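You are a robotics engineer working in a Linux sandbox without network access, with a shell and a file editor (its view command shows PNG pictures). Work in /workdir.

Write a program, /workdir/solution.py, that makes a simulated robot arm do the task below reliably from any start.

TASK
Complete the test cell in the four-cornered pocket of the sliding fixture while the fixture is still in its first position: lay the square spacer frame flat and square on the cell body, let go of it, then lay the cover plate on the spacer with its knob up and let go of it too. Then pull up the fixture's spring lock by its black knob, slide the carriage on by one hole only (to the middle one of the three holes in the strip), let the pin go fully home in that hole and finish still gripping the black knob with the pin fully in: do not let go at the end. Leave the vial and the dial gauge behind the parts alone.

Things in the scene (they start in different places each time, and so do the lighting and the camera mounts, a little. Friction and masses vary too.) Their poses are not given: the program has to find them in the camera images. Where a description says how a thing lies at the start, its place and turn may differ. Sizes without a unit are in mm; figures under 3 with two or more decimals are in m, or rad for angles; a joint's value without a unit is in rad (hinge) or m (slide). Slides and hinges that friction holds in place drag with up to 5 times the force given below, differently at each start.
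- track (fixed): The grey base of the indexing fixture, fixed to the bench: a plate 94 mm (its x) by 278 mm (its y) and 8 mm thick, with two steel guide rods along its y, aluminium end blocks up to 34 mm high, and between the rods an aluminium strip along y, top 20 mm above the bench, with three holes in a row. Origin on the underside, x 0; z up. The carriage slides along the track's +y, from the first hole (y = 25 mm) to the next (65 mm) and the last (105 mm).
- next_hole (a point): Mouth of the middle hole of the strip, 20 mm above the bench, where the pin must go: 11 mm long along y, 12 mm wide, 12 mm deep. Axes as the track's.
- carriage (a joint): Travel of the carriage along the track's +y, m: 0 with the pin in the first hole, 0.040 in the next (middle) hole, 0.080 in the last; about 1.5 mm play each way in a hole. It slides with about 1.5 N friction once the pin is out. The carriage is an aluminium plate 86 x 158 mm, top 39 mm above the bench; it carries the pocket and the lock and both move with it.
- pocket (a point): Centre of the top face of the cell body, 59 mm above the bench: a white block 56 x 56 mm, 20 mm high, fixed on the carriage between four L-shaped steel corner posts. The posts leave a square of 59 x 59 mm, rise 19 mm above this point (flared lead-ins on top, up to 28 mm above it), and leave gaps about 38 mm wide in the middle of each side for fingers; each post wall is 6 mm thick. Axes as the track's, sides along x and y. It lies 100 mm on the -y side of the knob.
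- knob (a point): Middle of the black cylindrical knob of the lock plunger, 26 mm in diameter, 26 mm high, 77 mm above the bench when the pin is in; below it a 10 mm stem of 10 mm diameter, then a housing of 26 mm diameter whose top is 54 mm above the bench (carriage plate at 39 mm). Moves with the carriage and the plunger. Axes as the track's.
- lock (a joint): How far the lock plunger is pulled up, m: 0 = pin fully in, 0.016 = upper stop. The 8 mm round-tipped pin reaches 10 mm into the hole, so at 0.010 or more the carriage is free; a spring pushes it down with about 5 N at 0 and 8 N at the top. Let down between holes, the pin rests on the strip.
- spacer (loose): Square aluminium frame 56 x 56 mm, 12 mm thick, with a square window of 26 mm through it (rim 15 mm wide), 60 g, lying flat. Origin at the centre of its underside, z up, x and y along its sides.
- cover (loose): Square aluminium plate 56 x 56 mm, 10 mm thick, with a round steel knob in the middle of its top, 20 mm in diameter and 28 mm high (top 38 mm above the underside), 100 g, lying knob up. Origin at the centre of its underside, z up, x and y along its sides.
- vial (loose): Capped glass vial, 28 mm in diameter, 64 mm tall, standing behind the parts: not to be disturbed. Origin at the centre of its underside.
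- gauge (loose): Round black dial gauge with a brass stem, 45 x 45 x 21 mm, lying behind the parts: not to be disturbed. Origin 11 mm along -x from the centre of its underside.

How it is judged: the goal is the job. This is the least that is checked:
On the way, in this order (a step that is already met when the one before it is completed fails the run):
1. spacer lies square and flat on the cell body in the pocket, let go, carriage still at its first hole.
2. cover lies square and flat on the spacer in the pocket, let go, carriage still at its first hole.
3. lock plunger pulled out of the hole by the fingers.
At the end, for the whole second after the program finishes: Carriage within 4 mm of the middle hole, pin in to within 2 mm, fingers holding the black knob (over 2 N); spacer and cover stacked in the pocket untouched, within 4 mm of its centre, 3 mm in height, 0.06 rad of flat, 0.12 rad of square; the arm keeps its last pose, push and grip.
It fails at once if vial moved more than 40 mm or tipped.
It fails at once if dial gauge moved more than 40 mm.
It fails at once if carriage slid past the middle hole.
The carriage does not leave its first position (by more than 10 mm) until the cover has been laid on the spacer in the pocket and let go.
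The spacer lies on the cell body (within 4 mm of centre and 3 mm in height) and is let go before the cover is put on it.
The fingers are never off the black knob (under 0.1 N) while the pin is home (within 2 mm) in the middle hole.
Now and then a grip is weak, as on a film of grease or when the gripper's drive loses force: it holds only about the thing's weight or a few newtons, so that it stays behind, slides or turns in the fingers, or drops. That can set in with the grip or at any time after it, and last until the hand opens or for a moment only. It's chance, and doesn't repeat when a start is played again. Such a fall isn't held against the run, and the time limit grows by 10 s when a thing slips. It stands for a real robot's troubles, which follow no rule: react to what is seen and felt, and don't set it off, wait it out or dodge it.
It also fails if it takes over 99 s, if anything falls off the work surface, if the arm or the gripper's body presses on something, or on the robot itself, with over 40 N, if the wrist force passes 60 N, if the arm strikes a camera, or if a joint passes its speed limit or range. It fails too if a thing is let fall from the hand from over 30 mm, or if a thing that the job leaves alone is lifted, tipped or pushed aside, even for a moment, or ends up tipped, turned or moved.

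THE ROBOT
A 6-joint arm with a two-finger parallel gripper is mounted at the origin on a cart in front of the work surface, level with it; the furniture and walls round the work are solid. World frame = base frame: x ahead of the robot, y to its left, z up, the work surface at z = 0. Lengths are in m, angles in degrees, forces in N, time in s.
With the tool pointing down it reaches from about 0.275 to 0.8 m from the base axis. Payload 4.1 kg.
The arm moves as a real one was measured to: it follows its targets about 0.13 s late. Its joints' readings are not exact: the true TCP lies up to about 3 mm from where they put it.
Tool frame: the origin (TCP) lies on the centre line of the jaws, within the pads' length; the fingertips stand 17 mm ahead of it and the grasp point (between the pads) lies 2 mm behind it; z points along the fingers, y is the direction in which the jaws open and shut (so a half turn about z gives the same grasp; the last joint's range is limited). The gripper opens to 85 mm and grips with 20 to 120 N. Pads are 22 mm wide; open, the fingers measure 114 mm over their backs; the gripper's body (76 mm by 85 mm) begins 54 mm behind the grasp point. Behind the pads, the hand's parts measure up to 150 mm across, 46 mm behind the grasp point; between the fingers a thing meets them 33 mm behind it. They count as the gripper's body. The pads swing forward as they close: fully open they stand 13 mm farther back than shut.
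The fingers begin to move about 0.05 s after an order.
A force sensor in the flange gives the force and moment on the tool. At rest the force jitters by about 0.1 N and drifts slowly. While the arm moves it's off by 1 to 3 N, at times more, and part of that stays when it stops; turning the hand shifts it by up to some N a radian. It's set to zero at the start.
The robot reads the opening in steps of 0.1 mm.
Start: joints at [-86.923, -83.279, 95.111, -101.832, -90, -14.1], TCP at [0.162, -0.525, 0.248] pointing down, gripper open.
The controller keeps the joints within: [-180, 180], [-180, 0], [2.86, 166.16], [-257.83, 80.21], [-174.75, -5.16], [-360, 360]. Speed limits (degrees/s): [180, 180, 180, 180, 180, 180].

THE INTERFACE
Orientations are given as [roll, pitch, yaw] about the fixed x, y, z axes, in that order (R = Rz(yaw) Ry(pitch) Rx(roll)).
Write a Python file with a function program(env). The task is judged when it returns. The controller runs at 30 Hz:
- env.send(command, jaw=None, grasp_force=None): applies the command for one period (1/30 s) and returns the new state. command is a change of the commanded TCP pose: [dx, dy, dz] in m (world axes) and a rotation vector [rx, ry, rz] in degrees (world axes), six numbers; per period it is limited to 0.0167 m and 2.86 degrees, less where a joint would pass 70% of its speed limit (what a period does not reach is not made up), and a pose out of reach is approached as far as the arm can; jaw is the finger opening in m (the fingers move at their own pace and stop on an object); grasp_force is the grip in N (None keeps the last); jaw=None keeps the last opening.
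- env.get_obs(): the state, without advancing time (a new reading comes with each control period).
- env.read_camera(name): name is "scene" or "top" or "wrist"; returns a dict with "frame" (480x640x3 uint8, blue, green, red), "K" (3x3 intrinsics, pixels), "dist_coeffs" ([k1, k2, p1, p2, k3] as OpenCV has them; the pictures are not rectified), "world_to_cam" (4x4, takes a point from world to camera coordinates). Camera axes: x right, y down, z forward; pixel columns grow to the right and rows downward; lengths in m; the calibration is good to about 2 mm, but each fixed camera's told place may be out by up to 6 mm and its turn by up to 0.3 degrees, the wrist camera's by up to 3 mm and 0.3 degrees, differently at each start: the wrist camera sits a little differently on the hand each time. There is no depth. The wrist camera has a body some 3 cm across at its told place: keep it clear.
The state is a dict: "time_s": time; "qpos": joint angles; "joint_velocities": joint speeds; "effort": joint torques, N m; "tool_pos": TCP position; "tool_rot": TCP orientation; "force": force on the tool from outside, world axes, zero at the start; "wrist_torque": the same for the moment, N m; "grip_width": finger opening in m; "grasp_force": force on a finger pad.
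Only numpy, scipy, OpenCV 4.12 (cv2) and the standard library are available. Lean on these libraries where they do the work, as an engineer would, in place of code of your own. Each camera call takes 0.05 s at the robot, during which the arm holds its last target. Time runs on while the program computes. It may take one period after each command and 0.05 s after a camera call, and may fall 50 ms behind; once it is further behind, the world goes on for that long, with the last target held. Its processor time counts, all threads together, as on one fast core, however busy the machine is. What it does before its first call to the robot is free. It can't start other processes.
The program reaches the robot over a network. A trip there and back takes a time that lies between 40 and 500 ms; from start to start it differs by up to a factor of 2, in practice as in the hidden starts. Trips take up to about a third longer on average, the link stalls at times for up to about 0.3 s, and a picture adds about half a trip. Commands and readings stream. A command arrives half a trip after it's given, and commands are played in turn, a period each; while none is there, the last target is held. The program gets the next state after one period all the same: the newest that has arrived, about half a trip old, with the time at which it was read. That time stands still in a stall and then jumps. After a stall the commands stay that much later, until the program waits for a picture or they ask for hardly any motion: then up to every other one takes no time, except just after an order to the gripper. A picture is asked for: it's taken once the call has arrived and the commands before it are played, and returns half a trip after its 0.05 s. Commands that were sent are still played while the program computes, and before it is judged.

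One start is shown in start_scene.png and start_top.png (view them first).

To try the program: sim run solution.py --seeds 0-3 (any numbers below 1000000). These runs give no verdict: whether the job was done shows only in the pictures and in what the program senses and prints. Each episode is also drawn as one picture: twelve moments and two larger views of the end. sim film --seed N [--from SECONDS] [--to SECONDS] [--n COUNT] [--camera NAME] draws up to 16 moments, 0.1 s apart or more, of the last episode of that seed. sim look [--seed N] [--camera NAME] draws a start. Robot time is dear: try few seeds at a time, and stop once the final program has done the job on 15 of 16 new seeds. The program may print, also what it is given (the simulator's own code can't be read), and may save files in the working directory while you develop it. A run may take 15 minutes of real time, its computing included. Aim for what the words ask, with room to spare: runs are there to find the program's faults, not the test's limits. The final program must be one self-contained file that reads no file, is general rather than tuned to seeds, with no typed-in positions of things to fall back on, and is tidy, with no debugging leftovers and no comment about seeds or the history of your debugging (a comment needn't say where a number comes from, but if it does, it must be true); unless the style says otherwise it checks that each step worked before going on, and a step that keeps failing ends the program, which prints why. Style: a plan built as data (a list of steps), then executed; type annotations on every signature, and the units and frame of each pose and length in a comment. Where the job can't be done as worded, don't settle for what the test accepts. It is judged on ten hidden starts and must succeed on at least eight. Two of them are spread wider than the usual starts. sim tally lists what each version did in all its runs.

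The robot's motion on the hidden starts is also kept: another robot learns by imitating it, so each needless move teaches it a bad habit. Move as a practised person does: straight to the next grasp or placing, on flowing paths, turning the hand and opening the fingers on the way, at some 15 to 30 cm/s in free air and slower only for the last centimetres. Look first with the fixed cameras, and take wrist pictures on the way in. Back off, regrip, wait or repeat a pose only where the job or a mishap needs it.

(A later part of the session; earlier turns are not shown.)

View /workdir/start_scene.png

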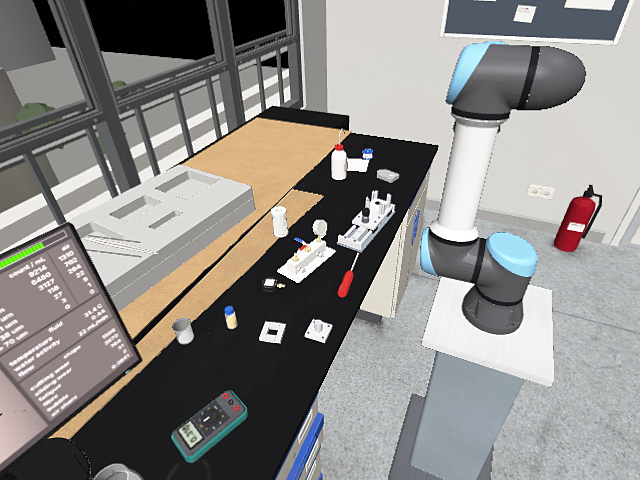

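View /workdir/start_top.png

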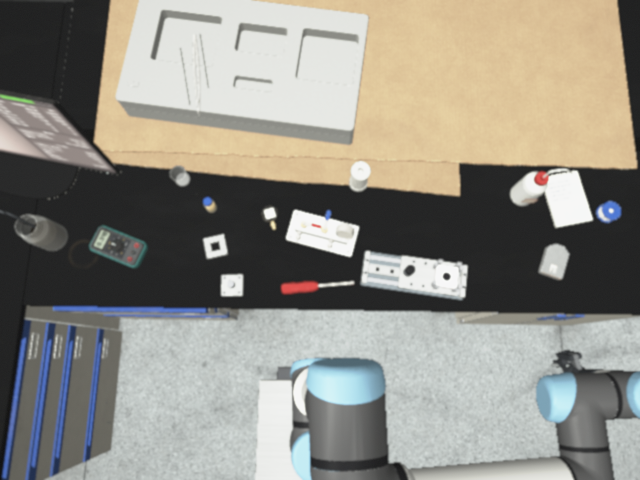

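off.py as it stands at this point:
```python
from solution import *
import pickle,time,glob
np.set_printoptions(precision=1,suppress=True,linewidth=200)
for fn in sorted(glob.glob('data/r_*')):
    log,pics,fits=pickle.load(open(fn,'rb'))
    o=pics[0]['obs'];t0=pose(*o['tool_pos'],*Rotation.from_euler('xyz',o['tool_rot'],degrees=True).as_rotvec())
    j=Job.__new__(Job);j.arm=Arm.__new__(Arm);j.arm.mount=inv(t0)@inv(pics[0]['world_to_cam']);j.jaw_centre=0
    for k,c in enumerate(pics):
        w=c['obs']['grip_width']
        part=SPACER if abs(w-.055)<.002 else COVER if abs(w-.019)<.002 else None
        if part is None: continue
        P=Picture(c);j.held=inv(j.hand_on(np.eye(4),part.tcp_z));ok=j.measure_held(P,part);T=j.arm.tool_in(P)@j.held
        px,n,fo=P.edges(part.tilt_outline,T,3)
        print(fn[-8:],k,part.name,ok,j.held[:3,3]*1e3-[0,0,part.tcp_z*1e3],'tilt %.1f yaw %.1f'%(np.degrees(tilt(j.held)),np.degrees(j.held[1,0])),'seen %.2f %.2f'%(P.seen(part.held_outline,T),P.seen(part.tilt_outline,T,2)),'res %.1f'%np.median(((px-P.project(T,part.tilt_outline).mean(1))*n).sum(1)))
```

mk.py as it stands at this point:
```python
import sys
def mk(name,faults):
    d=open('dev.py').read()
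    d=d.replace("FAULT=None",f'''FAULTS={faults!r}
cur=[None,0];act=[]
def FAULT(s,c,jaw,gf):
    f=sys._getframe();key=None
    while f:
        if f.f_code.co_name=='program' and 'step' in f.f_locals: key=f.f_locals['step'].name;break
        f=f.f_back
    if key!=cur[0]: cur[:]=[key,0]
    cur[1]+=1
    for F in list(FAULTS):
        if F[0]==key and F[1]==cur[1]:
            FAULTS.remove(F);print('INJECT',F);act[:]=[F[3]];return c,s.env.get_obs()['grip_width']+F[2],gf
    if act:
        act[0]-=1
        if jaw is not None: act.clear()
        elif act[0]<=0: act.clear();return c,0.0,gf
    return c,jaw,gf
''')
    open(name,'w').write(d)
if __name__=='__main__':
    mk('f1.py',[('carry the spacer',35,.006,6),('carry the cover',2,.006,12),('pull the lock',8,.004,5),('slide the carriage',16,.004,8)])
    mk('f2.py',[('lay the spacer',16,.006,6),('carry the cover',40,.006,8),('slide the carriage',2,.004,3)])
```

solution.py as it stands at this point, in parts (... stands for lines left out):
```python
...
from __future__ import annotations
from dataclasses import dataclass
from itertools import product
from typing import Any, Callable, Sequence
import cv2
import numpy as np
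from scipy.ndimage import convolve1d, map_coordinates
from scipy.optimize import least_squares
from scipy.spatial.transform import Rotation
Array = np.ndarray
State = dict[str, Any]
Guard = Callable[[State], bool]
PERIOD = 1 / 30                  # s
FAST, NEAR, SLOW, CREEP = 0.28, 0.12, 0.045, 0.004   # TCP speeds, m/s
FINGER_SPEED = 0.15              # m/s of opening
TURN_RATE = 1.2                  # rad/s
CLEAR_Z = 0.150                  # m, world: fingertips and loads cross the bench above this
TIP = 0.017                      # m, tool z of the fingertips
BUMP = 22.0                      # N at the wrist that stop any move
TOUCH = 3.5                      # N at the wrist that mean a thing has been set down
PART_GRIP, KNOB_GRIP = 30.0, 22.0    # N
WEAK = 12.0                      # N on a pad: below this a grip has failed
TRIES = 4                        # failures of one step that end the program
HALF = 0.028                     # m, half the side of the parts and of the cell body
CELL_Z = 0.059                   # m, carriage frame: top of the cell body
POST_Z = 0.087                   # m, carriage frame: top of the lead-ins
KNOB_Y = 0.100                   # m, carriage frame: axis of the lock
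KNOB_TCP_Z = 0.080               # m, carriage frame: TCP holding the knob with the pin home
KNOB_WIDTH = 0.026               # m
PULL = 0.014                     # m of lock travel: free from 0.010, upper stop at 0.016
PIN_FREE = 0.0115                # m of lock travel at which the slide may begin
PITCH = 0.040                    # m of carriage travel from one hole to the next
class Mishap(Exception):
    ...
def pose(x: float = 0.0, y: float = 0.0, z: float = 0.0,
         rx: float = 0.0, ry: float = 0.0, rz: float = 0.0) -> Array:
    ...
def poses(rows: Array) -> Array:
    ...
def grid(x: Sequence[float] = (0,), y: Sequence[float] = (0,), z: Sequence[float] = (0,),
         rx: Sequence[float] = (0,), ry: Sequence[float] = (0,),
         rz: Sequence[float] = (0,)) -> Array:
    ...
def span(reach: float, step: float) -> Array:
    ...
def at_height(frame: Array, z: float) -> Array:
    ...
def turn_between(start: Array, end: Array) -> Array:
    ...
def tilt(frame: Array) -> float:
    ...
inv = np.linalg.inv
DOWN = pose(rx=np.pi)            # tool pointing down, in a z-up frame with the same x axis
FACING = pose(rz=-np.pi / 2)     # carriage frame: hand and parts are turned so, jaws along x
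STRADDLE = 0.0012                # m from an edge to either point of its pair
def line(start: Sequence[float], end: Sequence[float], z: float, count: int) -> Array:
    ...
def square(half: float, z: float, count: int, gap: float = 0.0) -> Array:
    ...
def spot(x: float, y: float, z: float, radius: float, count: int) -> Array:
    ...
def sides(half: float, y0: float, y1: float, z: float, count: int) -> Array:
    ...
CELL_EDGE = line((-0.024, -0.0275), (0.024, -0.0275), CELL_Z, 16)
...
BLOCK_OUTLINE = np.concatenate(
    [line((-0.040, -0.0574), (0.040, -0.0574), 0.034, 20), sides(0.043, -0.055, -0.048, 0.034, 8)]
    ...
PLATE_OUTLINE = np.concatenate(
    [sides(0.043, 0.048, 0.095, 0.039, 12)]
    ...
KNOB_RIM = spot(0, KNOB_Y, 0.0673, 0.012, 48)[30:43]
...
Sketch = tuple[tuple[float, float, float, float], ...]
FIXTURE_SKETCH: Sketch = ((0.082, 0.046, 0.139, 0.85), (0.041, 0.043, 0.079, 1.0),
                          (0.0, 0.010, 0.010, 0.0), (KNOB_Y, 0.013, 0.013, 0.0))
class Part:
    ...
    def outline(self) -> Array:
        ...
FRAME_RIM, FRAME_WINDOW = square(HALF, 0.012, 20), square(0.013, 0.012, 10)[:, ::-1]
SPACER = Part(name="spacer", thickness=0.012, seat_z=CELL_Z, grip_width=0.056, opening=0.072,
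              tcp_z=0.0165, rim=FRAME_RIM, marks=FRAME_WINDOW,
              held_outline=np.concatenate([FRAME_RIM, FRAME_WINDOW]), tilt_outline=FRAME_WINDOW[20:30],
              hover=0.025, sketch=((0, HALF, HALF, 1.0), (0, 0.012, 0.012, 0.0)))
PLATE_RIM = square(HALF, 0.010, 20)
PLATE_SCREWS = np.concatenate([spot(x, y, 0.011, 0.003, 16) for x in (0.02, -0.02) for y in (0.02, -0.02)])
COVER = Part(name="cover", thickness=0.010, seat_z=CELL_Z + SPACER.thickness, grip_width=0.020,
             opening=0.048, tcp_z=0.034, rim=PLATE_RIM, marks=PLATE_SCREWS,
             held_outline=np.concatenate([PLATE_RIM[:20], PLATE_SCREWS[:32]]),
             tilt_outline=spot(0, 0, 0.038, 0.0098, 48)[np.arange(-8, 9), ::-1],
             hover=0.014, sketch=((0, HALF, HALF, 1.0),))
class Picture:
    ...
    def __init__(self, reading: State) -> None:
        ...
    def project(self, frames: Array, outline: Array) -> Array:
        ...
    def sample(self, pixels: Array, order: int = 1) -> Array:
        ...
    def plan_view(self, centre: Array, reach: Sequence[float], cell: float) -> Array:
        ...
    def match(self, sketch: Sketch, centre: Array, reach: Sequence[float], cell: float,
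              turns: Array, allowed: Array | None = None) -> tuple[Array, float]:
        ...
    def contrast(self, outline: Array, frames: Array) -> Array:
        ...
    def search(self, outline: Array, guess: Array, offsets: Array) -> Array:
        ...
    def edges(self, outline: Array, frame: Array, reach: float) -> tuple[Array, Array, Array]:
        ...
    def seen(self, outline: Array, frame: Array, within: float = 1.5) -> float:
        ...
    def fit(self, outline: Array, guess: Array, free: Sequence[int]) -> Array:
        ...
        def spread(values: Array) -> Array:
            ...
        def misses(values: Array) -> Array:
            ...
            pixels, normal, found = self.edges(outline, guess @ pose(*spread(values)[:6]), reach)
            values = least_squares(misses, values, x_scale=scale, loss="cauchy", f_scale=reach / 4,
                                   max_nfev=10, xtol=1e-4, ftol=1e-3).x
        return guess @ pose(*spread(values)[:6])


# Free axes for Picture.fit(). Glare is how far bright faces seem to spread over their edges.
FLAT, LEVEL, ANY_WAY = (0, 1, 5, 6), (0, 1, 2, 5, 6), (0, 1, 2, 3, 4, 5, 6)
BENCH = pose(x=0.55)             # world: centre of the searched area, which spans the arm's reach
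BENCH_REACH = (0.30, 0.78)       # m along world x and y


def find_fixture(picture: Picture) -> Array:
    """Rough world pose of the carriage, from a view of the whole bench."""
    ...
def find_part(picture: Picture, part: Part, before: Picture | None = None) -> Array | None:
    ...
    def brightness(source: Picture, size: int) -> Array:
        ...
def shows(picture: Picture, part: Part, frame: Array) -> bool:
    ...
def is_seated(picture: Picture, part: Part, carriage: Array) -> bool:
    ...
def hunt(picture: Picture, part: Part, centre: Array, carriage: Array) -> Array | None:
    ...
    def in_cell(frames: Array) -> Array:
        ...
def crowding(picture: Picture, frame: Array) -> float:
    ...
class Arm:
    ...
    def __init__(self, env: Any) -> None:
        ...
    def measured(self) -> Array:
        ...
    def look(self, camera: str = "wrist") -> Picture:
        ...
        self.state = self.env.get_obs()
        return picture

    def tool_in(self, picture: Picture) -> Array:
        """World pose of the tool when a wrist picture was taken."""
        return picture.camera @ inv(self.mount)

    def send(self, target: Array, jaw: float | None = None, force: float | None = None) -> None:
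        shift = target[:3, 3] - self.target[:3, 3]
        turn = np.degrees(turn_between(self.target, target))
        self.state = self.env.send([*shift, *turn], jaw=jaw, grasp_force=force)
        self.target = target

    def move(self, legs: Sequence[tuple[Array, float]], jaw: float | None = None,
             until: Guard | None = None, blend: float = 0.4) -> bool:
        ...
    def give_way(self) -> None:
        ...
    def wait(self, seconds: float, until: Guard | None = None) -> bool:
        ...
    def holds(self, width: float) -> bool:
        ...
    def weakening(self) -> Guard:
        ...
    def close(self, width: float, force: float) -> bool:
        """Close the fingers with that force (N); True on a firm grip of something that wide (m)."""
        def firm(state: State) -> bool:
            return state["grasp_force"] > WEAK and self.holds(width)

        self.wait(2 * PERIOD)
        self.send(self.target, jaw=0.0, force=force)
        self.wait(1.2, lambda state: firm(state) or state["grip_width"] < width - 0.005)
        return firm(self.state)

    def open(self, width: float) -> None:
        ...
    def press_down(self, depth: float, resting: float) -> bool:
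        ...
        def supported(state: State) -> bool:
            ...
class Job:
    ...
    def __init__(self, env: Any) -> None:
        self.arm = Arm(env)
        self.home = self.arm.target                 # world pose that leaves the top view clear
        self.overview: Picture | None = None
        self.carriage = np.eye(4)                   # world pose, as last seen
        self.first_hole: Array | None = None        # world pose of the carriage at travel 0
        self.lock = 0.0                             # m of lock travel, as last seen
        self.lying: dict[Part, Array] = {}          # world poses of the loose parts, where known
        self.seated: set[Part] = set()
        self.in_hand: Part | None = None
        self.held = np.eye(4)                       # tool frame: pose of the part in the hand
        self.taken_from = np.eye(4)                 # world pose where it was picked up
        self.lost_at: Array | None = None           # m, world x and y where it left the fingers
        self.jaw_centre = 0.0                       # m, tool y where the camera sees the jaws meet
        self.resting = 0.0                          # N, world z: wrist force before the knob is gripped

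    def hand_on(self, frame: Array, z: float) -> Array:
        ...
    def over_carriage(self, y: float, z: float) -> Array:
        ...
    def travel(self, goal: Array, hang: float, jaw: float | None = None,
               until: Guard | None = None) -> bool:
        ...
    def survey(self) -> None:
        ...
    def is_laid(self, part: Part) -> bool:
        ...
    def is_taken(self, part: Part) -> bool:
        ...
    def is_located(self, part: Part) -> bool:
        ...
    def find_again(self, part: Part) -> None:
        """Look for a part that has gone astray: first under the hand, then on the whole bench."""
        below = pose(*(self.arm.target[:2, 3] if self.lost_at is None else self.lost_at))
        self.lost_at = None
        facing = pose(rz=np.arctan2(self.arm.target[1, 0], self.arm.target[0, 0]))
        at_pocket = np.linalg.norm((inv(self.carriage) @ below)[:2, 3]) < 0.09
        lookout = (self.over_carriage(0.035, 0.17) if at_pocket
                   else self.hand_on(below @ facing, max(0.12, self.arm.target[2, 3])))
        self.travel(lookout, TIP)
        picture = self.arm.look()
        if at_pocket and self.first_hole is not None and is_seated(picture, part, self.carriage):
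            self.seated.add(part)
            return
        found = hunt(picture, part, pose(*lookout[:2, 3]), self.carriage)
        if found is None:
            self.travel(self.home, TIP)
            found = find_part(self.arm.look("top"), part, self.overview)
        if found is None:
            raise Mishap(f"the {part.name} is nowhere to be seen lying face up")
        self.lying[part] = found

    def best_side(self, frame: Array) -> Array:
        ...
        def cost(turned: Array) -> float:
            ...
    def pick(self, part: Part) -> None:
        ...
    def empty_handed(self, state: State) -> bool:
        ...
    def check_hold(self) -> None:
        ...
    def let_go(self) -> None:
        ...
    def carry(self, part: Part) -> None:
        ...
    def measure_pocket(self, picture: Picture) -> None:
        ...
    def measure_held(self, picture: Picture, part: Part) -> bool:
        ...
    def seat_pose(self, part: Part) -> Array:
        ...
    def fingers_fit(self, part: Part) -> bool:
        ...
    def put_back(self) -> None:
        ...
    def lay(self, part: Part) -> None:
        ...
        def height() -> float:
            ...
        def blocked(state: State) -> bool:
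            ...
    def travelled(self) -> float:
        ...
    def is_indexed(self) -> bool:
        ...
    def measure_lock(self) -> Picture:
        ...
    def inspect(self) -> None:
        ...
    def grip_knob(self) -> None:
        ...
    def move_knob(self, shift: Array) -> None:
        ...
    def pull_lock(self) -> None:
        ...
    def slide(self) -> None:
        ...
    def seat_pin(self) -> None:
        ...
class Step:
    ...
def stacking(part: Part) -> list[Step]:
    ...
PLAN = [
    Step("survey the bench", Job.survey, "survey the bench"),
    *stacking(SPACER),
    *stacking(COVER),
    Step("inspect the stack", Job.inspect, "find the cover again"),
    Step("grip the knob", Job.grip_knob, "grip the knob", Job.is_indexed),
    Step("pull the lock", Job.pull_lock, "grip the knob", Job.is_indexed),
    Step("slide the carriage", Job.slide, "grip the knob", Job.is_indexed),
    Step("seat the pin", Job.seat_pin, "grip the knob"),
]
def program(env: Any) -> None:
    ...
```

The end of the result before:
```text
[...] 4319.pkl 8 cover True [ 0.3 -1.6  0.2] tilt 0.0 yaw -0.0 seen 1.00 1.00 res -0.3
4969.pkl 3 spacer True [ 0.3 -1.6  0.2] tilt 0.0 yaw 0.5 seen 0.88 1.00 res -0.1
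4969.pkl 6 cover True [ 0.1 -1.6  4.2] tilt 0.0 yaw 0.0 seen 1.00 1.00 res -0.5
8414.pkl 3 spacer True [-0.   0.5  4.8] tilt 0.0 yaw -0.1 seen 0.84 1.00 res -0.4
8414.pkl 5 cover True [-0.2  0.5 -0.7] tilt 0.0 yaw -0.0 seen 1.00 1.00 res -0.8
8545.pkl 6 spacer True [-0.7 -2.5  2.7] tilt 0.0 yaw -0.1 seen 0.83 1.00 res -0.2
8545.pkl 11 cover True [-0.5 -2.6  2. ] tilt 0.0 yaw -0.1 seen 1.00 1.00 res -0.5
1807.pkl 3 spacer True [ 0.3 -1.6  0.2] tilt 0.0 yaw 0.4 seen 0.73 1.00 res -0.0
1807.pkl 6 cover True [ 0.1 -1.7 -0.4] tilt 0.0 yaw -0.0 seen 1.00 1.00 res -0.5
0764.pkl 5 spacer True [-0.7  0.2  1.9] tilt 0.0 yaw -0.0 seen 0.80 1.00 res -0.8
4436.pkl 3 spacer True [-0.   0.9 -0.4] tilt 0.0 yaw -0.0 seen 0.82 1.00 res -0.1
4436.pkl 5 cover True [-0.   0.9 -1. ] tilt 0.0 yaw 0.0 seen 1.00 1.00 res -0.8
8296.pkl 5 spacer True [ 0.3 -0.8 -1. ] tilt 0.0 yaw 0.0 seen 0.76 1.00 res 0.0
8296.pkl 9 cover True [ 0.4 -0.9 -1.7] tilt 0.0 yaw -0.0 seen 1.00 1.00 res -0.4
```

```bash
cd /workdir; sed -i "/print('DBG/d" solution.py; python3 - <<'E'
s=open('solution.py').read()
a='''        def firm(state: State) -> bool:
            return state["grasp_force"] > WEAK and self.holds(width)

        self.wait(2 * PERIOD)
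        self.send(self.target, jaw=0.0, force=force)
        self.wait(1.2, lambda state: firm(state) or state["grip_width"] < width - 0.005)
        return firm(self.state)
'''
b='''        def firm(state: State) -> bool:
            return state["grasp_force"] > WEAK

        self.wait(2 * PERIOD)
        self.send(self.target, jaw=0.0, force=force)
        self.wait(1.5, lambda state: firm(state) or state["grip_width"] < width + 0.001)
        return (firm(self.state) or self.wait(0.4, firm)) and self.holds(width)
'''
assert a in s;open('solution.py','w').write(s.replace(a,b))
E
python3 - <<'E'
s=open('off.py').read().replace("j.held=inv(j.hand_on(np.eye(4),part.tcp_z));","j.held=inv(j.hand_on(np.eye(4),part.tcp_z))@pose(x=.006*(-1)**k,z=.005,ry=[.08,.3,-.2][len(log)%3]);t=time.time();").replace("'res %.1f'%","round(time.time()-t,2),'res %.1f'%").replace("glob('data/r_*'))","glob('data/r_*'))[-9:]")
exec(s)
E
cat solution.py
```

```text
7188.pkl 5 spacer True [ 0.9  0.2 -1.2] tilt 0.1 yaw -0.1 seen 0.88 1.00 0.12 res -0.0
7188.pkl 9 cover True [ 1.   0.2 -2.1] tilt 0.5 yaw 0.0 seen 1.00 1.00 0.06 res -0.0
4319.pkl 3 spacer True [ 0.2 -1.5 -0.1] tilt 0.3 yaw -0.3 seen 0.88 1.00 0.12 res 0.0
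4319.pkl 8 cover True [ 0.4 -1.5  0.2] tilt 0.4 yaw -0.0 seen 1.00 1.00 0.06 res -0.1
4969.pkl 3 spacer True [ 0.3 -1.6  0.2] tilt 0.0 yaw 0.5 seen 0.88 1.00 0.1 res -0.1
4969.pkl 6 cover True [ 0.2 -1.7  4.3] tilt 0.5 yaw 0.0 seen 1.00 1.00 0.06 res -0.1
8414.pkl 3 spacer True [-0.1  0.5  4.9] tilt 0.2 yaw -0.1 seen 0.84 1.00 0.11 res -0.3
8414.pkl 5 cover True [ 0.   0.5 -0.6] tilt 0.7 yaw -0.0 seen 1.00 1.00 0.06 res -0.1
8545.pkl 6 spacer True [-0.7 -2.5  2.5] tilt 0.1 yaw -0.1 seen 0.83 1.00 0.1 res -0.2
8545.pkl 11 cover True [-0.4 -2.6  2. ] tilt 0.5 yaw -0.1 seen 1.00 1.00 0.07 res -0.1
1807.pkl 3 spacer True [ 0.2 -1.6  0.3] tilt 0.1 yaw 0.4 seen 0.75 1.00 0.11 res 0.0
1807.pkl 6 cover True [ 0.3 -1.7 -0.3] tilt 0.6 yaw 0.0 seen 1.00 1.00 0.07 res 0.0
0764.pkl 5 spacer True [-0.7  0.2  1.9] tilt 0.2 yaw -0.0 seen 0.81 1.00 0.12 res -0.4
4436.pkl 3 spacer True [-0.1  0.9 -0.4] tilt 0.1 yaw -0.0 seen 0.82 1.00 0.12 res -0.1
4436.pkl 5 cover True [ 0.3  0.9 -1. ] tilt 0.8 yaw 0.0 seen 1.00 1.00 0.06 res -0.0
8296.pkl 5 spacer True [ 0.2 -0.8 -1. ] tilt 0.2 yaw 0.0 seen 0.77 1.00 0.12 res 0.0
8296.pkl 9 cover True [ 0.5 -0.9 -1.6] tilt 0.6 yaw -0.1 seen 1.00 1.00 0.06 res 0.0
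"""Stack the spacer and the cover in the fixture's pocket, then index the carriage by one hole.

Lengths are in m, angles in rad, forces in N and times in s unless a comment says otherwise.
A pose is a 4x4 matrix. The frames are:
  world     the robot's base, z up from the bench.
  tool      at the TCP, z along the fingers, y across the jaws, +x towards the wrist camera.
  part      centre of a part's underside, z up; a held part has +x towards the wrist camera.
  carriage  at bench level under the centre of the pocket, z up, +y the way it slides.

The top camera finds things roughly. The wrist camera then fits their outlines. It sees a held
part and the pocket from the same side, so the error of its mount cancels between the two.
"""
from __future__ import annotations

from dataclasses import dataclass
from itertools import product
from typing import Any, Callable, Sequence

import cv2
import numpy as np
from scipy.ndimage import convolve1d, map_coordinates
from scipy.optimize import least_squares
from scipy.spatial.transform import Rotation

Array = np.ndarray
State = dict[str, Any]
Guard = Callable[[State], bool]

PERIOD = 1 / 30                  # s
FAST, NEAR, SLOW, CREEP = 0.28, 0.12, 0.045, 0.004   # TCP speeds, m/s
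FINGER_SPEED = 0.15              # m/s of opening
TURN_RATE = 1.2                  # rad/s
CLEAR_Z = 0.150                  # m, world: fingertips and loads cross the bench above this
TIP = 0.017                      # m, tool z of the fingertips
BUMP = 22.0                      # N at the wrist that stop any move
TOUCH = 3.5                      # N at the wrist that mean a thing has been set down
PART_GRIP, KNOB_GRIP = 30.0, 22.0    # N
WEAK = 12.0                      # N on a pad: below this a grip has failed
TRIES = 4                        # failures of one step that end the program

HALF = 0.028                     # m, half the side of the parts and of the cell body
CELL_Z = 0.059                   # m, carriage frame: top of the cell body
POST_Z = 0.087                   # m, carriage frame: top of the lead-ins
KNOB_Y = 0.100                   # m, carriage frame: axis of the lock
KNOB_TCP_Z = 0.080               # m, carriage frame: TCP holding the knob with the pin home
KNOB_WIDTH = 0.026               # m
PULL = 0.014                     # m of lock travel: free from 0.010, upper stop at 0.016
PIN_FREE = 0.0115                # m of lock travel at which the slide may begin
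PITCH = 0.040                    # m of carriage travel from one hole to the next


class Mishap(Exception):
    """A step did not work; the message says why."""


# ---------------------------------------------------------------------------- geometry

def pose(x: float = 0.0, y: float = 0.0, z: float = 0.0,
         rx: float = 0.0, ry: float = 0.0, rz: float = 0.0) -> Array:
    """Pose from a shift (m) and a rotation vector (rad), both in the parent frame."""
    return poses(np.array([[x, y, z, rx, ry, rz]]))[0]


def poses(rows: Array) -> Array:
    """One pose for each row of (shift in m, rotation vector in rad)."""
    out = np.tile(np.eye(4), (len(rows), 1, 1))
    out[:, :3, :3] = Rotation.from_rotvec(rows[:, 3:]).as_matrix()
    out[:, :3, 3] = rows[:, :3]
    return out


def grid(x: Sequence[float] = (0,), y: Sequence[float] = (0,), z: Sequence[float] = (0,),
         rx: Sequence[float] = (0,), ry: Sequence[float] = (0,),
         rz: Sequence[float] = (0,)) -> Array:
    """All combinations of the given shifts (m) and turns (rad), as rows for poses()."""
    return np.array(list(product(x, y, z, rx, ry, rz)), float)


def span(reach: float, step: float) -> Array:
    """Values from -reach to reach, zero among them."""
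    count = round(reach / step)
    return np.arange(-count, count + 1) * step


def at_height(frame: Array, z: float) -> Array:
    """The world pose moved straight up or down to height z (m)."""
    return pose(z=z - frame[2, 3]) @ frame


def turn_between(start: Array, end: Array) -> Array:
    """Rotation vector (rad, world axes) that takes one world pose's axes to another's."""
    return Rotation.from_matrix(end[:3, :3] @ start[:3, :3].T).as_rotvec()


def tilt(frame: Array) -> float:
    """Angle (rad) between a pose's z axis and the vertical."""
    return float(np.arccos(min(1.0, abs(frame[2, 2]))))


inv = np.linalg.inv
DOWN = pose(rx=np.pi)            # tool pointing down, in a z-up frame with the same x axis
FACING = pose(rz=-np.pi / 2)     # carriage frame: hand and parts are turned so, jaws along x


# ---------------------------------------------------------------------------- models
# An outline is an (n, 2, 3) array in its owner's frame (m): pairs of points that straddle an
# edge of a level face, the first on the bright side and the second on the dark side.

STRADDLE = 0.0012                # m from an edge to either point of its pair


def line(start: Sequence[float], end: Sequence[float], z: float, count: int) -> Array:
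    """Outline of a straight edge at height z, bright on the left going from start to end."""
    along = np.subtract(end, start) / np.linalg.norm(np.subtract(end, start))
    right = np.array([along[1], -along[0], 0.0]) * STRADDLE
    middle = np.linspace([*start, z], [*end, z], count)
    return np.stack([middle - right, middle + right], axis=1)


def square(half: float, z: float, count: int, gap: float = 0.0) -> Array:
    """Outline of a bright square at height z, less its very corners and +-gap about mid-side."""
    side = line((half, 0.002 - half), (half, half - 0.002), z, count)
    side = side[abs(side[:, 0, 1]) >= gap]
    return np.concatenate([side @ pose(rz=k * np.pi / 2)[:3, :3].T for k in range(4)])


def spot(x: float, y: float, z: float, radius: float, count: int) -> Array:
    """Outline of a dark disc."""
    angle = np.arange(count) * 2 * np.pi / count
    out = np.column_stack([np.cos(angle), np.sin(angle), np.zeros(count)])
    return np.stack([out * (radius + STRADDLE), out * (radius - STRADDLE)], axis=1) + [x, y, z]


def sides(half: float, y0: float, y1: float, z: float, count: int) -> Array:
    """Outline of the two edges x = +-half of a bright plate, from y0 up to y1."""
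    return np.concatenate([line((half, y0), (half, y1), z, count),
                           line((-half, y1), (-half, y0), z, count)])


# Carriage frame: the edge of the cell body that a part held over it leaves in view.
CELL_EDGE = line((-0.024, -0.0275), (0.024, -0.0275), CELL_Z, 16)
# Carriage frame at travel 0: the screws and the outer edges of the track's end block.
BLOCK_OUTLINE = np.concatenate(
    [line((-0.040, -0.0574), (0.040, -0.0574), 0.034, 20), sides(0.043, -0.055, -0.048, 0.034, 8)]
    + [spot(x, -0.0514, 0.035, 0.0038, 12) for x in (-0.017, 0.017)])
# Carriage frame: the plate's edges and screws round the lock, and the knob's lower rim (pin home).
PLATE_OUTLINE = np.concatenate(
    [sides(0.043, 0.048, 0.095, 0.039, 12)]
    + [spot(x, y, 0.0395, 0.0038, 12) for x in (-0.0312, 0.0312) for y in (0.0556, 0.0879)])
KNOB_RIM = spot(0, KNOB_Y, 0.0673, 0.012, 48)[30:43]

# A sketch is a thing seen from above, painted in order from patches in its own frame:
# (centre y, half width in x, half length in y, brightness from 0 to 1), lengths in m.
Sketch = tuple[tuple[float, float, float, float], ...]
FIXTURE_SKETCH: Sketch = ((0.082, 0.046, 0.139, 0.85), (0.041, 0.043, 0.079, 1.0),
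                          (0.0, 0.010, 0.010, 0.0), (KNOB_Y, 0.013, 0.013, 0.0))


@dataclass(frozen=True, eq=False)
class Part:
    name: str
    thickness: float             # m, of the plate
    seat_z: float                # m, carriage frame: its underside once it is in the pocket
    grip_width: float            # m between the pads when it is held
    opening: float               # m between the pads on the way down to it
    tcp_z: float                 # m, part frame: height of the TCP when it is held
    rim: Array                   # part frame: outline of the plate
    marks: Array                 # part frame: outline of what tells it from the other part
    held_outline: Array          # part frame: what shows well in the fingers, over the fixture
    tilt_outline: Array          # part frame: an edge far from that, which gives away a tilt
    hover: float                 # m between its underside and the posts while it is measured
    sketch: Sketch               # part frame

    @property
    def outline(self) -> Array:
        return np.concatenate([self.rim, self.marks])


FRAME_RIM, FRAME_WINDOW = square(HALF, 0.012, 20), square(0.013, 0.012, 10)[:, ::-1]
SPACER = Part(name="spacer", thickness=0.012, seat_z=CELL_Z, grip_width=0.056, opening=0.072,
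              tcp_z=0.0165, rim=FRAME_RIM, marks=FRAME_WINDOW,
              held_outline=np.concatenate([FRAME_RIM, FRAME_WINDOW]), tilt_outline=FRAME_WINDOW[20:30],
              hover=0.025, sketch=((0, HALF, HALF, 1.0), (0, 0.012, 0.012, 0.0)))
PLATE_RIM = square(HALF, 0.010, 20)
PLATE_SCREWS = np.concatenate([spot(x, y, 0.011, 0.003, 16) for x in (0.02, -0.02) for y in (0.02, -0.02)])
COVER = Part(name="cover", thickness=0.010, seat_z=CELL_Z + SPACER.thickness, grip_width=0.020,
             opening=0.048, tcp_z=0.034, rim=PLATE_RIM, marks=PLATE_SCREWS,
             held_outline=np.concatenate([PLATE_RIM[:20], PLATE_SCREWS[:32]]),
             tilt_outline=spot(0, 0, 0.038, 0.0098, 48)[np.arange(-8, 9), ::-1],
             hover=0.014, sketch=((0, HALF, HALF, 1.0),))


# ---------------------------------------------------------------------------- vision

class Picture:
    """An undistorted camera picture and the pose it was taken from."""

    def __init__(self, reading: State) -> None:
        self.colour = cv2.undistort(reading["frame"], reading["K"], reading["dist_coeffs"])
        self.grey = cv2.cvtColor(self.colour, cv2.COLOR_BGR2GRAY).astype(np.float32)
        self.camera = inv(reading["world_to_cam"])                      # world pose
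        self.projection = reading["K"] @ reading["world_to_cam"][:3]    # world (m) to pixels

    def project(self, frames: Array, outline: Array) -> Array:
        """Pixels of an outline whose owner stands at the given world pose or poses."""
        matrix = self.projection @ frames
        image = outline.reshape(-1, 3) @ np.swapaxes(matrix[..., :3], -1, -2) + matrix[..., None, :, 3]
        return (image[..., :2] / image[..., 2:]).reshape(*frames.shape[:-2], -1, 2, 2)

    def sample(self, pixels: Array, order: int = 1) -> Array:
        return map_coordinates(self.grey, [pixels[..., 1], pixels[..., 0]], order=order, mode="nearest")

    def plan_view(self, centre: Array, reach: Sequence[float], cell: float) -> Array:
        """The level plane through centre's origin, +-reach (m) along its x (columns) and y (rows)."""
        plane = np.array([[cell, 0, -reach[0]], [0, cell, -reach[1]], [0, 0, 0], [0, 0, 1]])
        size = [2 * round(r / cell) + 1 for r in reach]
        return cv2.warpPerspective(self.colour, self.projection @ centre @ plane, size,
                                   flags=cv2.INTER_LINEAR | cv2.WARP_INVERSE_MAP)

    def match(self, sketch: Sketch, centre: Array, reach: Sequence[float], cell: float,
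              turns: Array, allowed: Array | None = None) -> tuple[Array, float]:
        """World pose, in the plane of plan_view(), where a sketch fits best, and its correlation.

        `allowed` marks the cells of that view in which the sketch's middle may lie.
        """
        view = self.plan_view(centre, reach, cell).min(axis=2).astype(np.float32)
        _, half_x, half_y, _ = sketch[0]
        axis = span(np.hypot(half_x, half_y) + 0.003, cell)
        u, v = np.meshgrid(axis, axis)
        best, found = -1.0, centre
        for turn in turns:
            x = u * np.cos(turn) + v * np.sin(turn)
            y = v * np.cos(turn) - u * np.sin(turn) + sketch[0][0]
            template = np.zeros(u.shape)
            for y0, half_x, half_y, shade in sketch:
                inside = np.minimum(half_x - abs(x), half_y - abs(y - y0))
                template += np.clip(inside / cell + 0.5, 0, 1) * (shade - template)
            scores = cv2.matchTemplate(view, template.astype(np.float32), cv2.TM_CCOEFF_NORMED)
            if allowed is not None:
                margin = len(axis) // 2
                scores *= allowed[margin:-margin, margin:-margin]
            _, score, _, corner = cv2.minMaxLoc(scores)
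            if score > best:
                shift = np.array(corner) * cell + axis[-1] - reach
                best, found = score, centre @ pose(*shift, rz=turn) @ pose(y=-sketch[0][0])
        return found, best

    def contrast(self, outline: Array, frames: Array) -> Array:
        """How clearly (at most 1) the outline shows at each of the world poses."""
        scores = []
        for batch in np.array_split(frames, 1 + len(frames) // 2000):
            shade = self.sample(self.project(batch, outline), order=0)
            scores.append(np.tanh((shade[..., 0] - shade[..., 1]) / 40).mean(axis=1))
        return np.concatenate(scores)

    def search(self, outline: Array, guess: Array, offsets: Array) -> Array:
        """Of the world poses guess @ offsets, the one that shows the outline most clearly."""
        frames = guess @ poses(offsets)
        return frames[np.argmax(self.contrast(outline, frames))]

    def edges(self, outline: Array, frame: Array, reach: float) -> tuple[Array, Array, Array]:
        """The edges within reach (pixels) of an outline: their pixels, normals and a found mask."""
< truncated lines 280-590 >
...he hand, then on the whole bench."""
        below = pose(*(self.arm.target[:2, 3] if self.lost_at is None else self.lost_at))
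        self.lost_at = None
        facing = pose(rz=np.arctan2(self.arm.target[1, 0], self.arm.target[0, 0]))
        at_pocket = np.linalg.norm((inv(self.carriage) @ below)[:2, 3]) < 0.09
        lookout = (self.over_carriage(0.035, 0.17) if at_pocket
                   else self.hand_on(below @ facing, max(0.12, self.arm.target[2, 3])))
        self.travel(lookout, TIP)
        picture = self.arm.look()
        if at_pocket and self.first_hole is not None and is_seated(picture, part, self.carriage):
            self.seated.add(part)
            return
        found = hunt(picture, part, pose(*lookout[:2, 3]), self.carriage)
        if found is None:
            self.travel(self.home, TIP)
            found = find_part(self.arm.look("top"), part, self.overview)
        if found is None:
            raise Mishap(f"the {part.name} is nowhere to be seen lying face up")
        self.lying[part] = found

    def best_side(self, frame: Array) -> Array:
        """A part's world pose, turned by quarters for room to grip, level jaws and little turning."""
        def cost(turned: Array) -> float:
            turn = np.linalg.norm(turn_between(self.carriage @ FACING, turned))
            return turn + 10 * (turn > 2.0) + 60 * crowding(self.overview, turned) + 5 * abs(turned[2, 1])

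        return min((frame @ pose(rz=k * np.pi / 2) for k in range(4)), key=cost)

    def pick(self, part: Part) -> None:
        """Go to a part, measure it on the way down and grip it."""
        rough = self.best_side(self.lying.pop(part))
        self.travel(self.hand_on(rough, part.tcp_z + 0.075), TIP, part.opening)
        picture = self.arm.look()
        guess = picture.search(part.outline, rough,
                               grid(span(0.022, 0.002), span(0.022, 0.002), rz=span(0.08, 0.08)))
        on_bench = rough[2, 3] < 0.001 and tilt(rough) < 0.001
        found = picture.fit(part.outline, guess, LEVEL if on_bench else ANY_WAY)
        if not shows(picture, part, found):
            raise Mishap(f"the {part.name} is not where it was expected")
        if on_bench:
            found = picture.fit(part.outline, at_height(found, 0.0), FLAT)
        grasp = self.hand_on(found, part.tcp_z)
        self.arm.move([(grasp @ pose(z=-0.035), 0.2), (grasp, NEAR)], blend=0.33)
        if not self.arm.close(part.grip_width, PART_GRIP):
            self.arm.open(part.opening)
            self.lying[part] = found
            raise Mishap(f"the fingers have no firm grip of the {part.name}")
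        self.in_hand, self.held, self.taken_from = part, inv(grasp) @ found, found

    def empty_handed(self, state: State) -> bool:
        return state["grip_width"] < self.in_hand.grip_width - 0.005

    def check_hold(self) -> None:
        """If the part is gone, open the fingers and raise Mishap."""
        if self.empty_handed(self.arm.state):
            part = self.in_hand
            self.lost_at = self.arm.state["tool_pos"][:2]
            if np.linalg.norm(self.arm.state["tool_pos"] - self.taken_from[:3, 3]) < 0.09:
                self.lying[part] = self.taken_from
            self.let_go()
            raise Mishap(f"the {part.name} slipped out of the fingers")

    def let_go(self) -> None:
        self.arm.open(self.in_hand.opening)
        self.in_hand = None

    def carry(self, part: Part) -> None:
        """Bring the part over the pocket, where the camera sees both, and measure."""
        above = self.over_carriage(0.004 if self.first_hole is None else 0.0, POST_Z + part.hover + part.tcp_z)
        self.travel(above, part.tcp_z, until=self.empty_handed)
        self.check_hold()
        picture = self.arm.look()
        self.check_hold()
        if self.first_hole is None:
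            self.measure_pocket(picture)
        if not (self.measure_held(picture, part) and self.fingers_fit(part)):
            self.put_back()
            raise Mishap(f"the {part.name} had shifted too far in the fingers and was put down")

    def measure_pocket(self, picture: Picture) -> None:
        """The end block gives the track's pose, the cell body the carriage's place on it."""
        block = picture.search(np.concatenate([BLOCK_OUTLINE, CELL_EDGE[::2]]), self.carriage,
                               grid(span(0.022, 0.0015), span(0.022, 0.0015), rz=span(0.04, 0.04)))
        block = picture.search(BLOCK_OUTLINE, block,
                               grid(span(0.002, 0.001), span(0.003, 0.001), rz=span(0.04, 0.02)))
        block = picture.fit(BLOCK_OUTLINE, block, LEVEL)
        if picture.seen(BLOCK_OUTLINE, block) < 0.7:
            raise Mishap("the track's end block is not to be seen")
        cell = picture.fit(CELL_EDGE, picture.search(CELL_EDGE, block, grid(y=span(0.002, 0.001))), (1,))
        self.carriage = cell
        if picture.seen(CELL_EDGE, cell) < 0.6:
            self.carriage = block
            raise Mishap("the cell body is not to be seen")
        self.first_hole = block

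    def measure_held(self, picture: Picture, part: Part) -> bool:
        """See how the part sits in the hand; False if it is not recognised."""
        tool = self.arm.tool_in(picture)
        whole = np.concatenate([part.held_outline, part.tilt_outline])
        guess = picture.search(part.held_outline, tool @ self.held,
                               grid(span(0.006, 0.001), span(0.004, 0.001), span(0.004, 0.002)))
        found = picture.fit(part.held_outline, guess, LEVEL)
        if picture.seen(whole, found) < 0.68 or picture.seen(part.tilt_outline, found, 2.0) < 0.5:
            slips = grid(span(0.016, 0.0015), span(0.003, 0.003), span(0.016, 0.002), ry=span(0.6, 0.075))
            slipped = picture.fit(whole, picture.search(whole[::2], tool @ self.held, slips), (0, 1, 2, 4, 5, 6))
            found = max((found, slipped), key=lambda frame: picture.seen(whole, frame, 1.0))
        if picture.seen(whole, found) < 0.55:
            return False
        self.held = inv(tool) @ found
        if part is SPACER:
            self.jaw_centre = self.held[1, 3]
        return True

    def seat_pose(self, part: Part) -> Array:
        """World pose of the tool that puts the held part on its seat."""
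        return self.carriage @ pose(z=part.seat_z) @ FACING @ inv(self.held)

    def fingers_fit(self, part: Part) -> bool:
        """Whether the fingers will keep to the gaps between the posts when the part is seated."""
        tool = inv(self.carriage) @ self.seat_pose(part)
        finger = np.array([(tool @ pose(z=z))[:3, 3] for z in np.linspace(TIP, TIP - 0.03, 7)])
        return tilt(tool) < 0.35 and bool(np.all((finger[:, 2] > POST_Z) | (abs(finger[:, 1]) < 0.007)))

    def put_back(self) -> None:
        """Set the held part down where it was taken from."""
        part = self.in_hand
        grasp = self.hand_on(self.taken_from, part.tcp_z)
        self.travel(pose(z=0.03) @ grasp, part.tcp_z + 0.015, until=self.empty_handed)
        self.check_hold()
        resting = self.arm.state["force"][2]
        self.arm.move([(pose(z=0.002) @ grasp, 0.015)], until=lambda state: state["force"][2] > resting + 5)
        self.let_go()

    def lay(self, part: Part) -> None:
        """Lower the part between the posts until it is felt to rest, and let go."""
        def height() -> float:
            """Of the part's underside over its seat (m), going by the arm."""
            return self.arm.state["tool_pos"][2] - seat[2, 3]

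        def blocked(state: State) -> bool:
            return state["force"][2] > resting + 8

        seat = self.seat_pose(part)
        resting = self.arm.state["force"][2]
        weak = self.arm.weakening()
        lead_in = pose(z=POST_Z - part.seat_z + 0.007) @ seat
        stopped = self.arm.move([(lead_in, 0.09), (pose(z=0.0003) @ seat, SLOW)], blend=0.33,
                                until=lambda state: weak(state) or self.empty_handed(state) or blocked(state))
        if stopped:
            touched = blocked(self.arm.state) and height() < 0.006
            self.arm.give_way()
            if not touched:
                self.arm.wait(0.5, self.empty_handed)
                self.check_hold()
                raise Mishap(f"the {part.name} caught on the posts or the grip weakened")
        landed = (stopped or self.arm.press_down(0.0035, resting)) and abs(height()) < 0.003
        self.let_go()
        if not landed:
            raise Mishap(f"the {part.name} was not felt to land on its seat")
        self.seated.add(part)

    # ---- lock

    def travelled(self) -> float:
        """Travel of the carriage (m) as last seen."""
        return float((inv(self.first_hole) @ self.carriage)[1, 3])

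    def is_indexed(self) -> bool:
        """Whether the pin has entered the middle hole with the fingers on the knob."""
        return abs(self.travelled() - PITCH) < 0.004 and self.lock < 0.008 and self.arm.holds(KNOB_WIDTH)

    def measure_lock(self) -> Picture:
        """See where the carriage and the plunger are."""
        picture = self.arm.look()
        guess = picture.search(PLATE_OUTLINE, self.first_hole,
                               grid(span(0.002, 0.001), np.arange(-0.004, PITCH + 0.012, 0.001)))
        found = picture.fit(PLATE_OUTLINE, guess, (0, 1, 2, 6))
        if picture.seen(PLATE_OUTLINE, found) < 0.6:
            raise Mishap("the carriage is not to be seen")
        rim = picture.search(KNOB_RIM, found, grid(z=np.arange(-0.003, 0.019, 0.001)))
        self.carriage, self.lock = found, picture.fit(KNOB_RIM, rim, (2,))[2, 3] - found[2, 3]
        return picture

    def inspect(self) -> None:
        """On the way to the knob, check the stack and measure the lock."""
        view = self.over_carriage(0.080, 0.135)
        self.arm.move([(at_height(self.arm.target, view[2, 3]), 0.2), (view, 0.2)])
        if not is_seated(self.measure_lock(), COVER, self.carriage):
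            self.seated.discard(COVER)
            raise Mishap("the cover does not lie on the spacer")

    def grip_knob(self) -> None:
        """Grip the knob, coming from above it or, after a slip, from beside it."""
        if self.arm.state["grip_width"] < KNOB_WIDTH + 0.01:
            self.arm.wait(0.15)
            self.measure_lock()
            if self.is_indexed():
                return
            self.arm.open(COVER.opening)
            self.measure_lock()
        grasp = self.over_carriage(KNOB_Y, KNOB_TCP_Z + self.lock)
        above = at_height(grasp, (grasp[2, 3] + self.arm.target[2, 3]) / 2)
        self.arm.move([(above, 0.16), (grasp, NEAR)], blend=0.33)
        self.resting = self.arm.state["force"][2]
        if not self.arm.close(KNOB_WIDTH, KNOB_GRIP):
            raise Mishap("the fingers have no firm grip of the knob")

    def move_knob(self, shift: Array) -> None:
        """Move the gripped knob by shift (m, world axes) and see what came of it."""
        weak = self.arm.weakening()
        self.arm.move([(pose(*shift) @ self.arm.target, SLOW)], blend=0.27,
                      until=lambda state: weak(state) or not self.arm.holds(KNOB_WIDTH))
        self.arm.wait(0.1)
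        self.measure_lock()
        if not self.arm.holds(KNOB_WIDTH):
            raise Mishap("the knob slipped out of the fingers")

    def pull_lock(self) -> None:
        self.move_knob(np.array([0, 0, PULL - self.lock]))
        if self.lock < PIN_FREE:
            raise Mishap(f"the plunger came up by {self.lock * 1000:.0f} mm only")

    def slide(self) -> None:
        """Slide to the middle hole. Near it the pin may drop in by itself, so the grip is kept."""
        for tolerance in (0.0017, 0.004):
            self.move_knob(self.first_hole[:3, 1] * (PITCH - self.travelled()))
            short = abs(PITCH - self.travelled())
            if short < tolerance or self.is_indexed():
                return
            if self.lock < PIN_FREE and short > 0.006:
                break
        raise Mishap(f"the carriage stopped at {self.travelled() * 1000:.0f} mm")

    def seat_pin(self) -> None:
        """Let the pin down until it is felt to be home, and keep hold of the knob."""
        self.arm.move([(pose(z=-max(0.0, self.lock - 0.0005)) @ self.arm.target, 0.03)], blend=0.27)
        if self.arm.press_down(0.003, self.resting):
            self.arm.give_way()
        self.measure_lock()
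        if not (self.is_indexed() and self.lock < 0.0015):
            raise Mishap(f"the pin is {self.lock * 1000:.0f} mm out, at {self.travelled() * 1000:.0f} mm")
        if self.arm.state["grasp_force"] < 2.0:
            raise Mishap("the pin is home, but the grip on the knob is under 2 N")


# ---------------------------------------------------------------------------- the plan

@dataclass(frozen=True)
class Step:
    name: str
    action: Callable[..., None]                     # raises Mishap if its check fails
    back_to: str                                    # the step to go on from after a mishap
    skip_if: Callable[..., bool] | None = None      # true when there is nothing left to do
    arguments: tuple[Part, ...] = ()


def stacking(part: Part) -> list[Step]:
    find = f"find the {part.name} again"
    return [Step(find, Job.find_again, find, Job.is_located, (part,)),
            Step(f"pick up the {part.name}", Job.pick, find, Job.is_taken, (part,)),
            Step(f"carry the {part.name}", Job.carry, find, Job.is_laid, (part,)),
            Step(f"lay the {part.name}", Job.lay, find, Job.is_laid, (part,))]


PLAN = [
    Step("survey the bench", Job.survey, "survey the bench"),
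    *stacking(SPACER),
    *stacking(COVER),
    Step("inspect the stack", Job.inspect, "find the cover again"),
    Step("grip the knob", Job.grip_knob, "grip the knob", Job.is_indexed),
    Step("pull the lock", Job.pull_lock, "grip the knob", Job.is_indexed),
    Step("slide the carriage", Job.slide, "grip the knob", Job.is_indexed),
    Step("seat the pin", Job.seat_pin, "grip the knob"),
]


def program(env: Any) -> None:
    job = Job(env)
    names = [step.name for step in PLAN]
    failures = dict.fromkeys(names, 0)
    index = 0
    while index < len(PLAN):
        step = PLAN[index]
        index += 1
        if step.skip_if and step.skip_if(job, *step.arguments):
            continue
        try:
            step.action(job, *step.arguments)
            print(f"{job.arm.state['time_s']:5.1f} s  {step.name}: done")
        except Mishap as mishap:
            print(f"{job.arm.state['time_s']:5.1f} s  {step.name}: {mishap}")
            failures[step.name] += 1
            if failures[step.name] == TRIES:
                print(f"Giving up: '{step.name}' failed {TRIES} times, last because {mishap}.")
                return
            index = names.index(step.back_to)
    print(f"Finished: carriage at {job.travelled() * 1000:.1f} mm, pin {job.lock * 1000:.1f} mm out, "
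          f"grip {job.arm.state['grasp_force']:.0f} N.")
```

```bash
cd /workdir; python3 - <<'E'
s=open('solution.py').read()
def rep(a,b):
    global s
    assert s.count(a)==1,(a,s.count(a)); s=s.replace(a,b)
rep('''        self.lost_at: Array | None = None           # m, world x and y where it left the fingers
''','''        self.last_place = np.zeros(2)               # m, world x and y where it was let go or sought
''')
rep('''        below = pose(*(self.arm.target[:2, 3] if self.lost_at is None else self.lost_at))
        self.lost_at = None
''','''        below = pose(*self.last_place)
''')
rep('''            self.lost_at = self.arm.state["tool_pos"][:2]
''','')
rep('''    def let_go(self) -> None:
''','''    def let_go(self) -> None:
        self.last_place = self.arm.state["tool_pos"][:2]
''')
rep('''        rough = self.best_side(self.lying.pop(part))
''','''        rough = self.best_side(self.lying.pop(part))
        self.last_place = rough[:2, 3]
''')
rep("first under the hand, then on the whole bench","first near its last place, then on the whole bench")
for a,b in (('PLATE_OUTLINE','DECK_OUTLINE'),('PLATE_RIM','COVER_RIM'),('PLATE_SCREWS','COVER_SCREWS'),('FRAME_RIM','SPACER_RIM'),('FRAME_WINDOW','WINDOW')): s=s.replace(a,b)
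rep("SPACER_RIM, WINDOW = square","# Outlines and lengths (m) in the part frame, except seat_z.\nSPACER_RIM, WINDOW = square")
rep('''        above = self.over_carriage(0.004 if self.first_hole is None else 0.0, POST_Z + part.hover + part.tcp_z)
''','''        short = 0.004 if self.first_hole is None else 0.0    # m, keeps the cell's edge in view
        above = self.over_carriage(short, POST_Z + part.hover + part.tcp_z)
''')
rep('''            slipped = picture.fit(whole, picture.search(whole[::2], tool @ self.held, slips), (0, 1, 2, 4, 5, 6))
''','''            guess = picture.search(whole[::2], tool @ self.held, slips)
            slipped = picture.fit(whole, guess, PITCHED)
''')
rep("FLAT, LEVEL, ANY_WAY = (0, 1, 5, 6), (0, 1, 2, 5, 6), (0, 1, 2, 3, 4, 5, 6)","FLAT, LEVEL = (0, 1, 5, 6), (0, 1, 2, 5, 6)\nPITCHED, ANY_WAY = (0, 1, 2, 4, 5, 6), (0, 1, 2, 3, 4, 5, 6)")
rep('''    def sample(self, pixels: Array, order: int = 1) -> Array:
''','''    def sample(self, pixels: Array, order: int = 1) -> Array:
        """Brightness at (column, row) pixels."""
''')
rep('''    def send(self, target: Array, jaw: float | None = None, force: float | None = None) -> None:
''','''    def send(self, target: Array, jaw: float | None = None, force: float | None = None) -> None:
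        """Command a world pose of the tool for one period, with an opening (m) and a grip (N)."""
''')
rep('''    def pull_lock(self) -> None:
''','''    def pull_lock(self) -> None:
        """Lift the plunger until its pin is clear of the strip."""
''')
open('solution.py','w').write(s)
from mk import mk
mk('f1.py',[('carry the spacer',2,.006,10),('lay the cover',1,.006,8),('slide the carriage',24,.004,8)])
E
awk 'length>110' solution.py; sim run f1.py --seeds 8
```

```text
    found, score = picture.match(part.sketch, BENCH @ top, BENCH_REACH, cell, np.arange(9) * np.pi / 18, allowed)
seed 8: ran (37.32 s, 0.07 s of it while the program computed)
  peaks (forces smoothed over 0.04 s; joint_speed as a share of its limit): {'wrist_N': 13.88, 'joint_speed': 0.32}
  printed:
      0.5 s  survey the bench: done
      5.6 s  pick up the spacer: done
    INJECT ('carry the spacer', 2, 0.006, 10)
      6.6 s  carry the spacer: the spacer slipped out of the fingers
      8.7 s  pick up the spacer: done
     12.4 s  carry the spacer: done
     14.4 s  lay the spacer: done
     19.8 s  pick up the cover: done
     24.2 s  carry the cover: done
    INJECT ('lay the cover', 1, 0.006, 8)
     25.1 s  lay the cover: the cover slipped out of the fingers
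     26.2 s  find the cover again: done
     27.3 s  inspect the stack: done
     28.6 s  grip the knob: done
     29.5 s  pull the lock: done
    INJECT ('slide the carriage', 24, 0.004, 8)
     30.9 s  slide the carriage: the carriage stopped at 25 mm
     32.6 s  grip the knob: done
     33.4 s  pull the lock: done
     34.4 s  slide the carriage: done
     36.0 s  seat the pin: done
    Finished: carriage at 39.3 mm, pin -0.0 mm out, grip 26 N.
    data/r_222249298.pkl
seed 8 drawn, picture: /workdir/pics/film_22_8.png
1 run
```

```bash
cd /workdir; python3 - <<'E'
s=open('solution.py').read()
s=s.replace('''    found, score = picture.match(part.sketch, BENCH @ top, BENCH_REACH, cell, np.arange(9) * np.pi / 18, allowed)
''','''    turns = np.arange(9) * np.pi / 18
    found, score = picture.match(part.sketch, BENCH @ top, BENCH_REACH, cell, turns, allowed)
''')
open('solution.py','w').write(s)
E
sim run solution.py --seeds 100-105 | grep -v ': done'
```

```text
seed 100: ran (28.36 s, 0.07 s of it while the program computed)
  peaks (forces smoothed over 0.04 s; joint_speed as a share of its limit): {'wrist_N': 14.19, 'joint_speed': 0.35}
  printed:
    Finished: carriage at 39.9 mm, pin -0.1 mm out, grip 26 N.
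seed 101: ran (31.84 s, 0.07 s of it while the program computed)
  peaks (forces smoothed over 0.04 s; joint_speed as a share of its limit): {'wrist_N': 17.7, 'joint_speed': 0.31}
  printed:
    Finished: carriage at 39.5 mm, pin -0.1 mm out, grip 26 N.
seed 102: ran (32.59 s, 0.07 s of it while the program computed)
  peaks (forces smoothed over 0.04 s; joint_speed as a share of its limit): {'wrist_N': 16.19, 'joint_speed': 0.24}
  printed:
    Finished: carriage at 39.7 mm, pin 0.1 mm out, grip 26 N.
seed 103: ran (30.85 s, 0.07 s of it while the program computed)
  peaks (forces smoothed over 0.04 s; joint_speed as a share of its limit): {'wrist_N': 12.68, 'joint_speed': 0.26}
  printed:
    Finished: carriage at 39.5 mm, pin -0.3 mm out, grip 26 N.
seed 104: ran (30.82 s, 0.06 s of it while the program computed)
  peaks (forces smoothed over 0.04 s; joint_speed as a share of its limit): {'wrist_N': 11.66, 'joint_speed': 0.3}
  printed:
    Finished: carriage at 39.7 mm, pin -0.0 mm out, grip 26 N.
seed 105: ran (33.25 s, 0.06 s of it while the program computed)
  peaks (forces smoothed over 0.04 s; joint_speed as a share of its limit): {'wrist_N': 27.91, 'joint_speed': 0.27}
  printed:
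     12.6 s  lay the spacer: the spacer was not felt to land on its seat
     23.6 s  lay the cover: the cover was not felt to land on its seat
    Finished: carriage at 39.7 mm, pin 0.0 mm out, grip 25 N.
seed 100 drawn, picture: /workdir/pics/film_28_100.png
seed 101 drawn, picture: /workdir/pics/film_28_101.png
seed 102 drawn, picture: /workdir/pics/film_28_102.png
seed 103 drawn, picture: /workdir/pics/film_28_103.png
seed 104 drawn, picture: /workdir/pics/film_28_104.png
seed 105 drawn, picture: /workdir/pics/film_28_105.png
6 run
```

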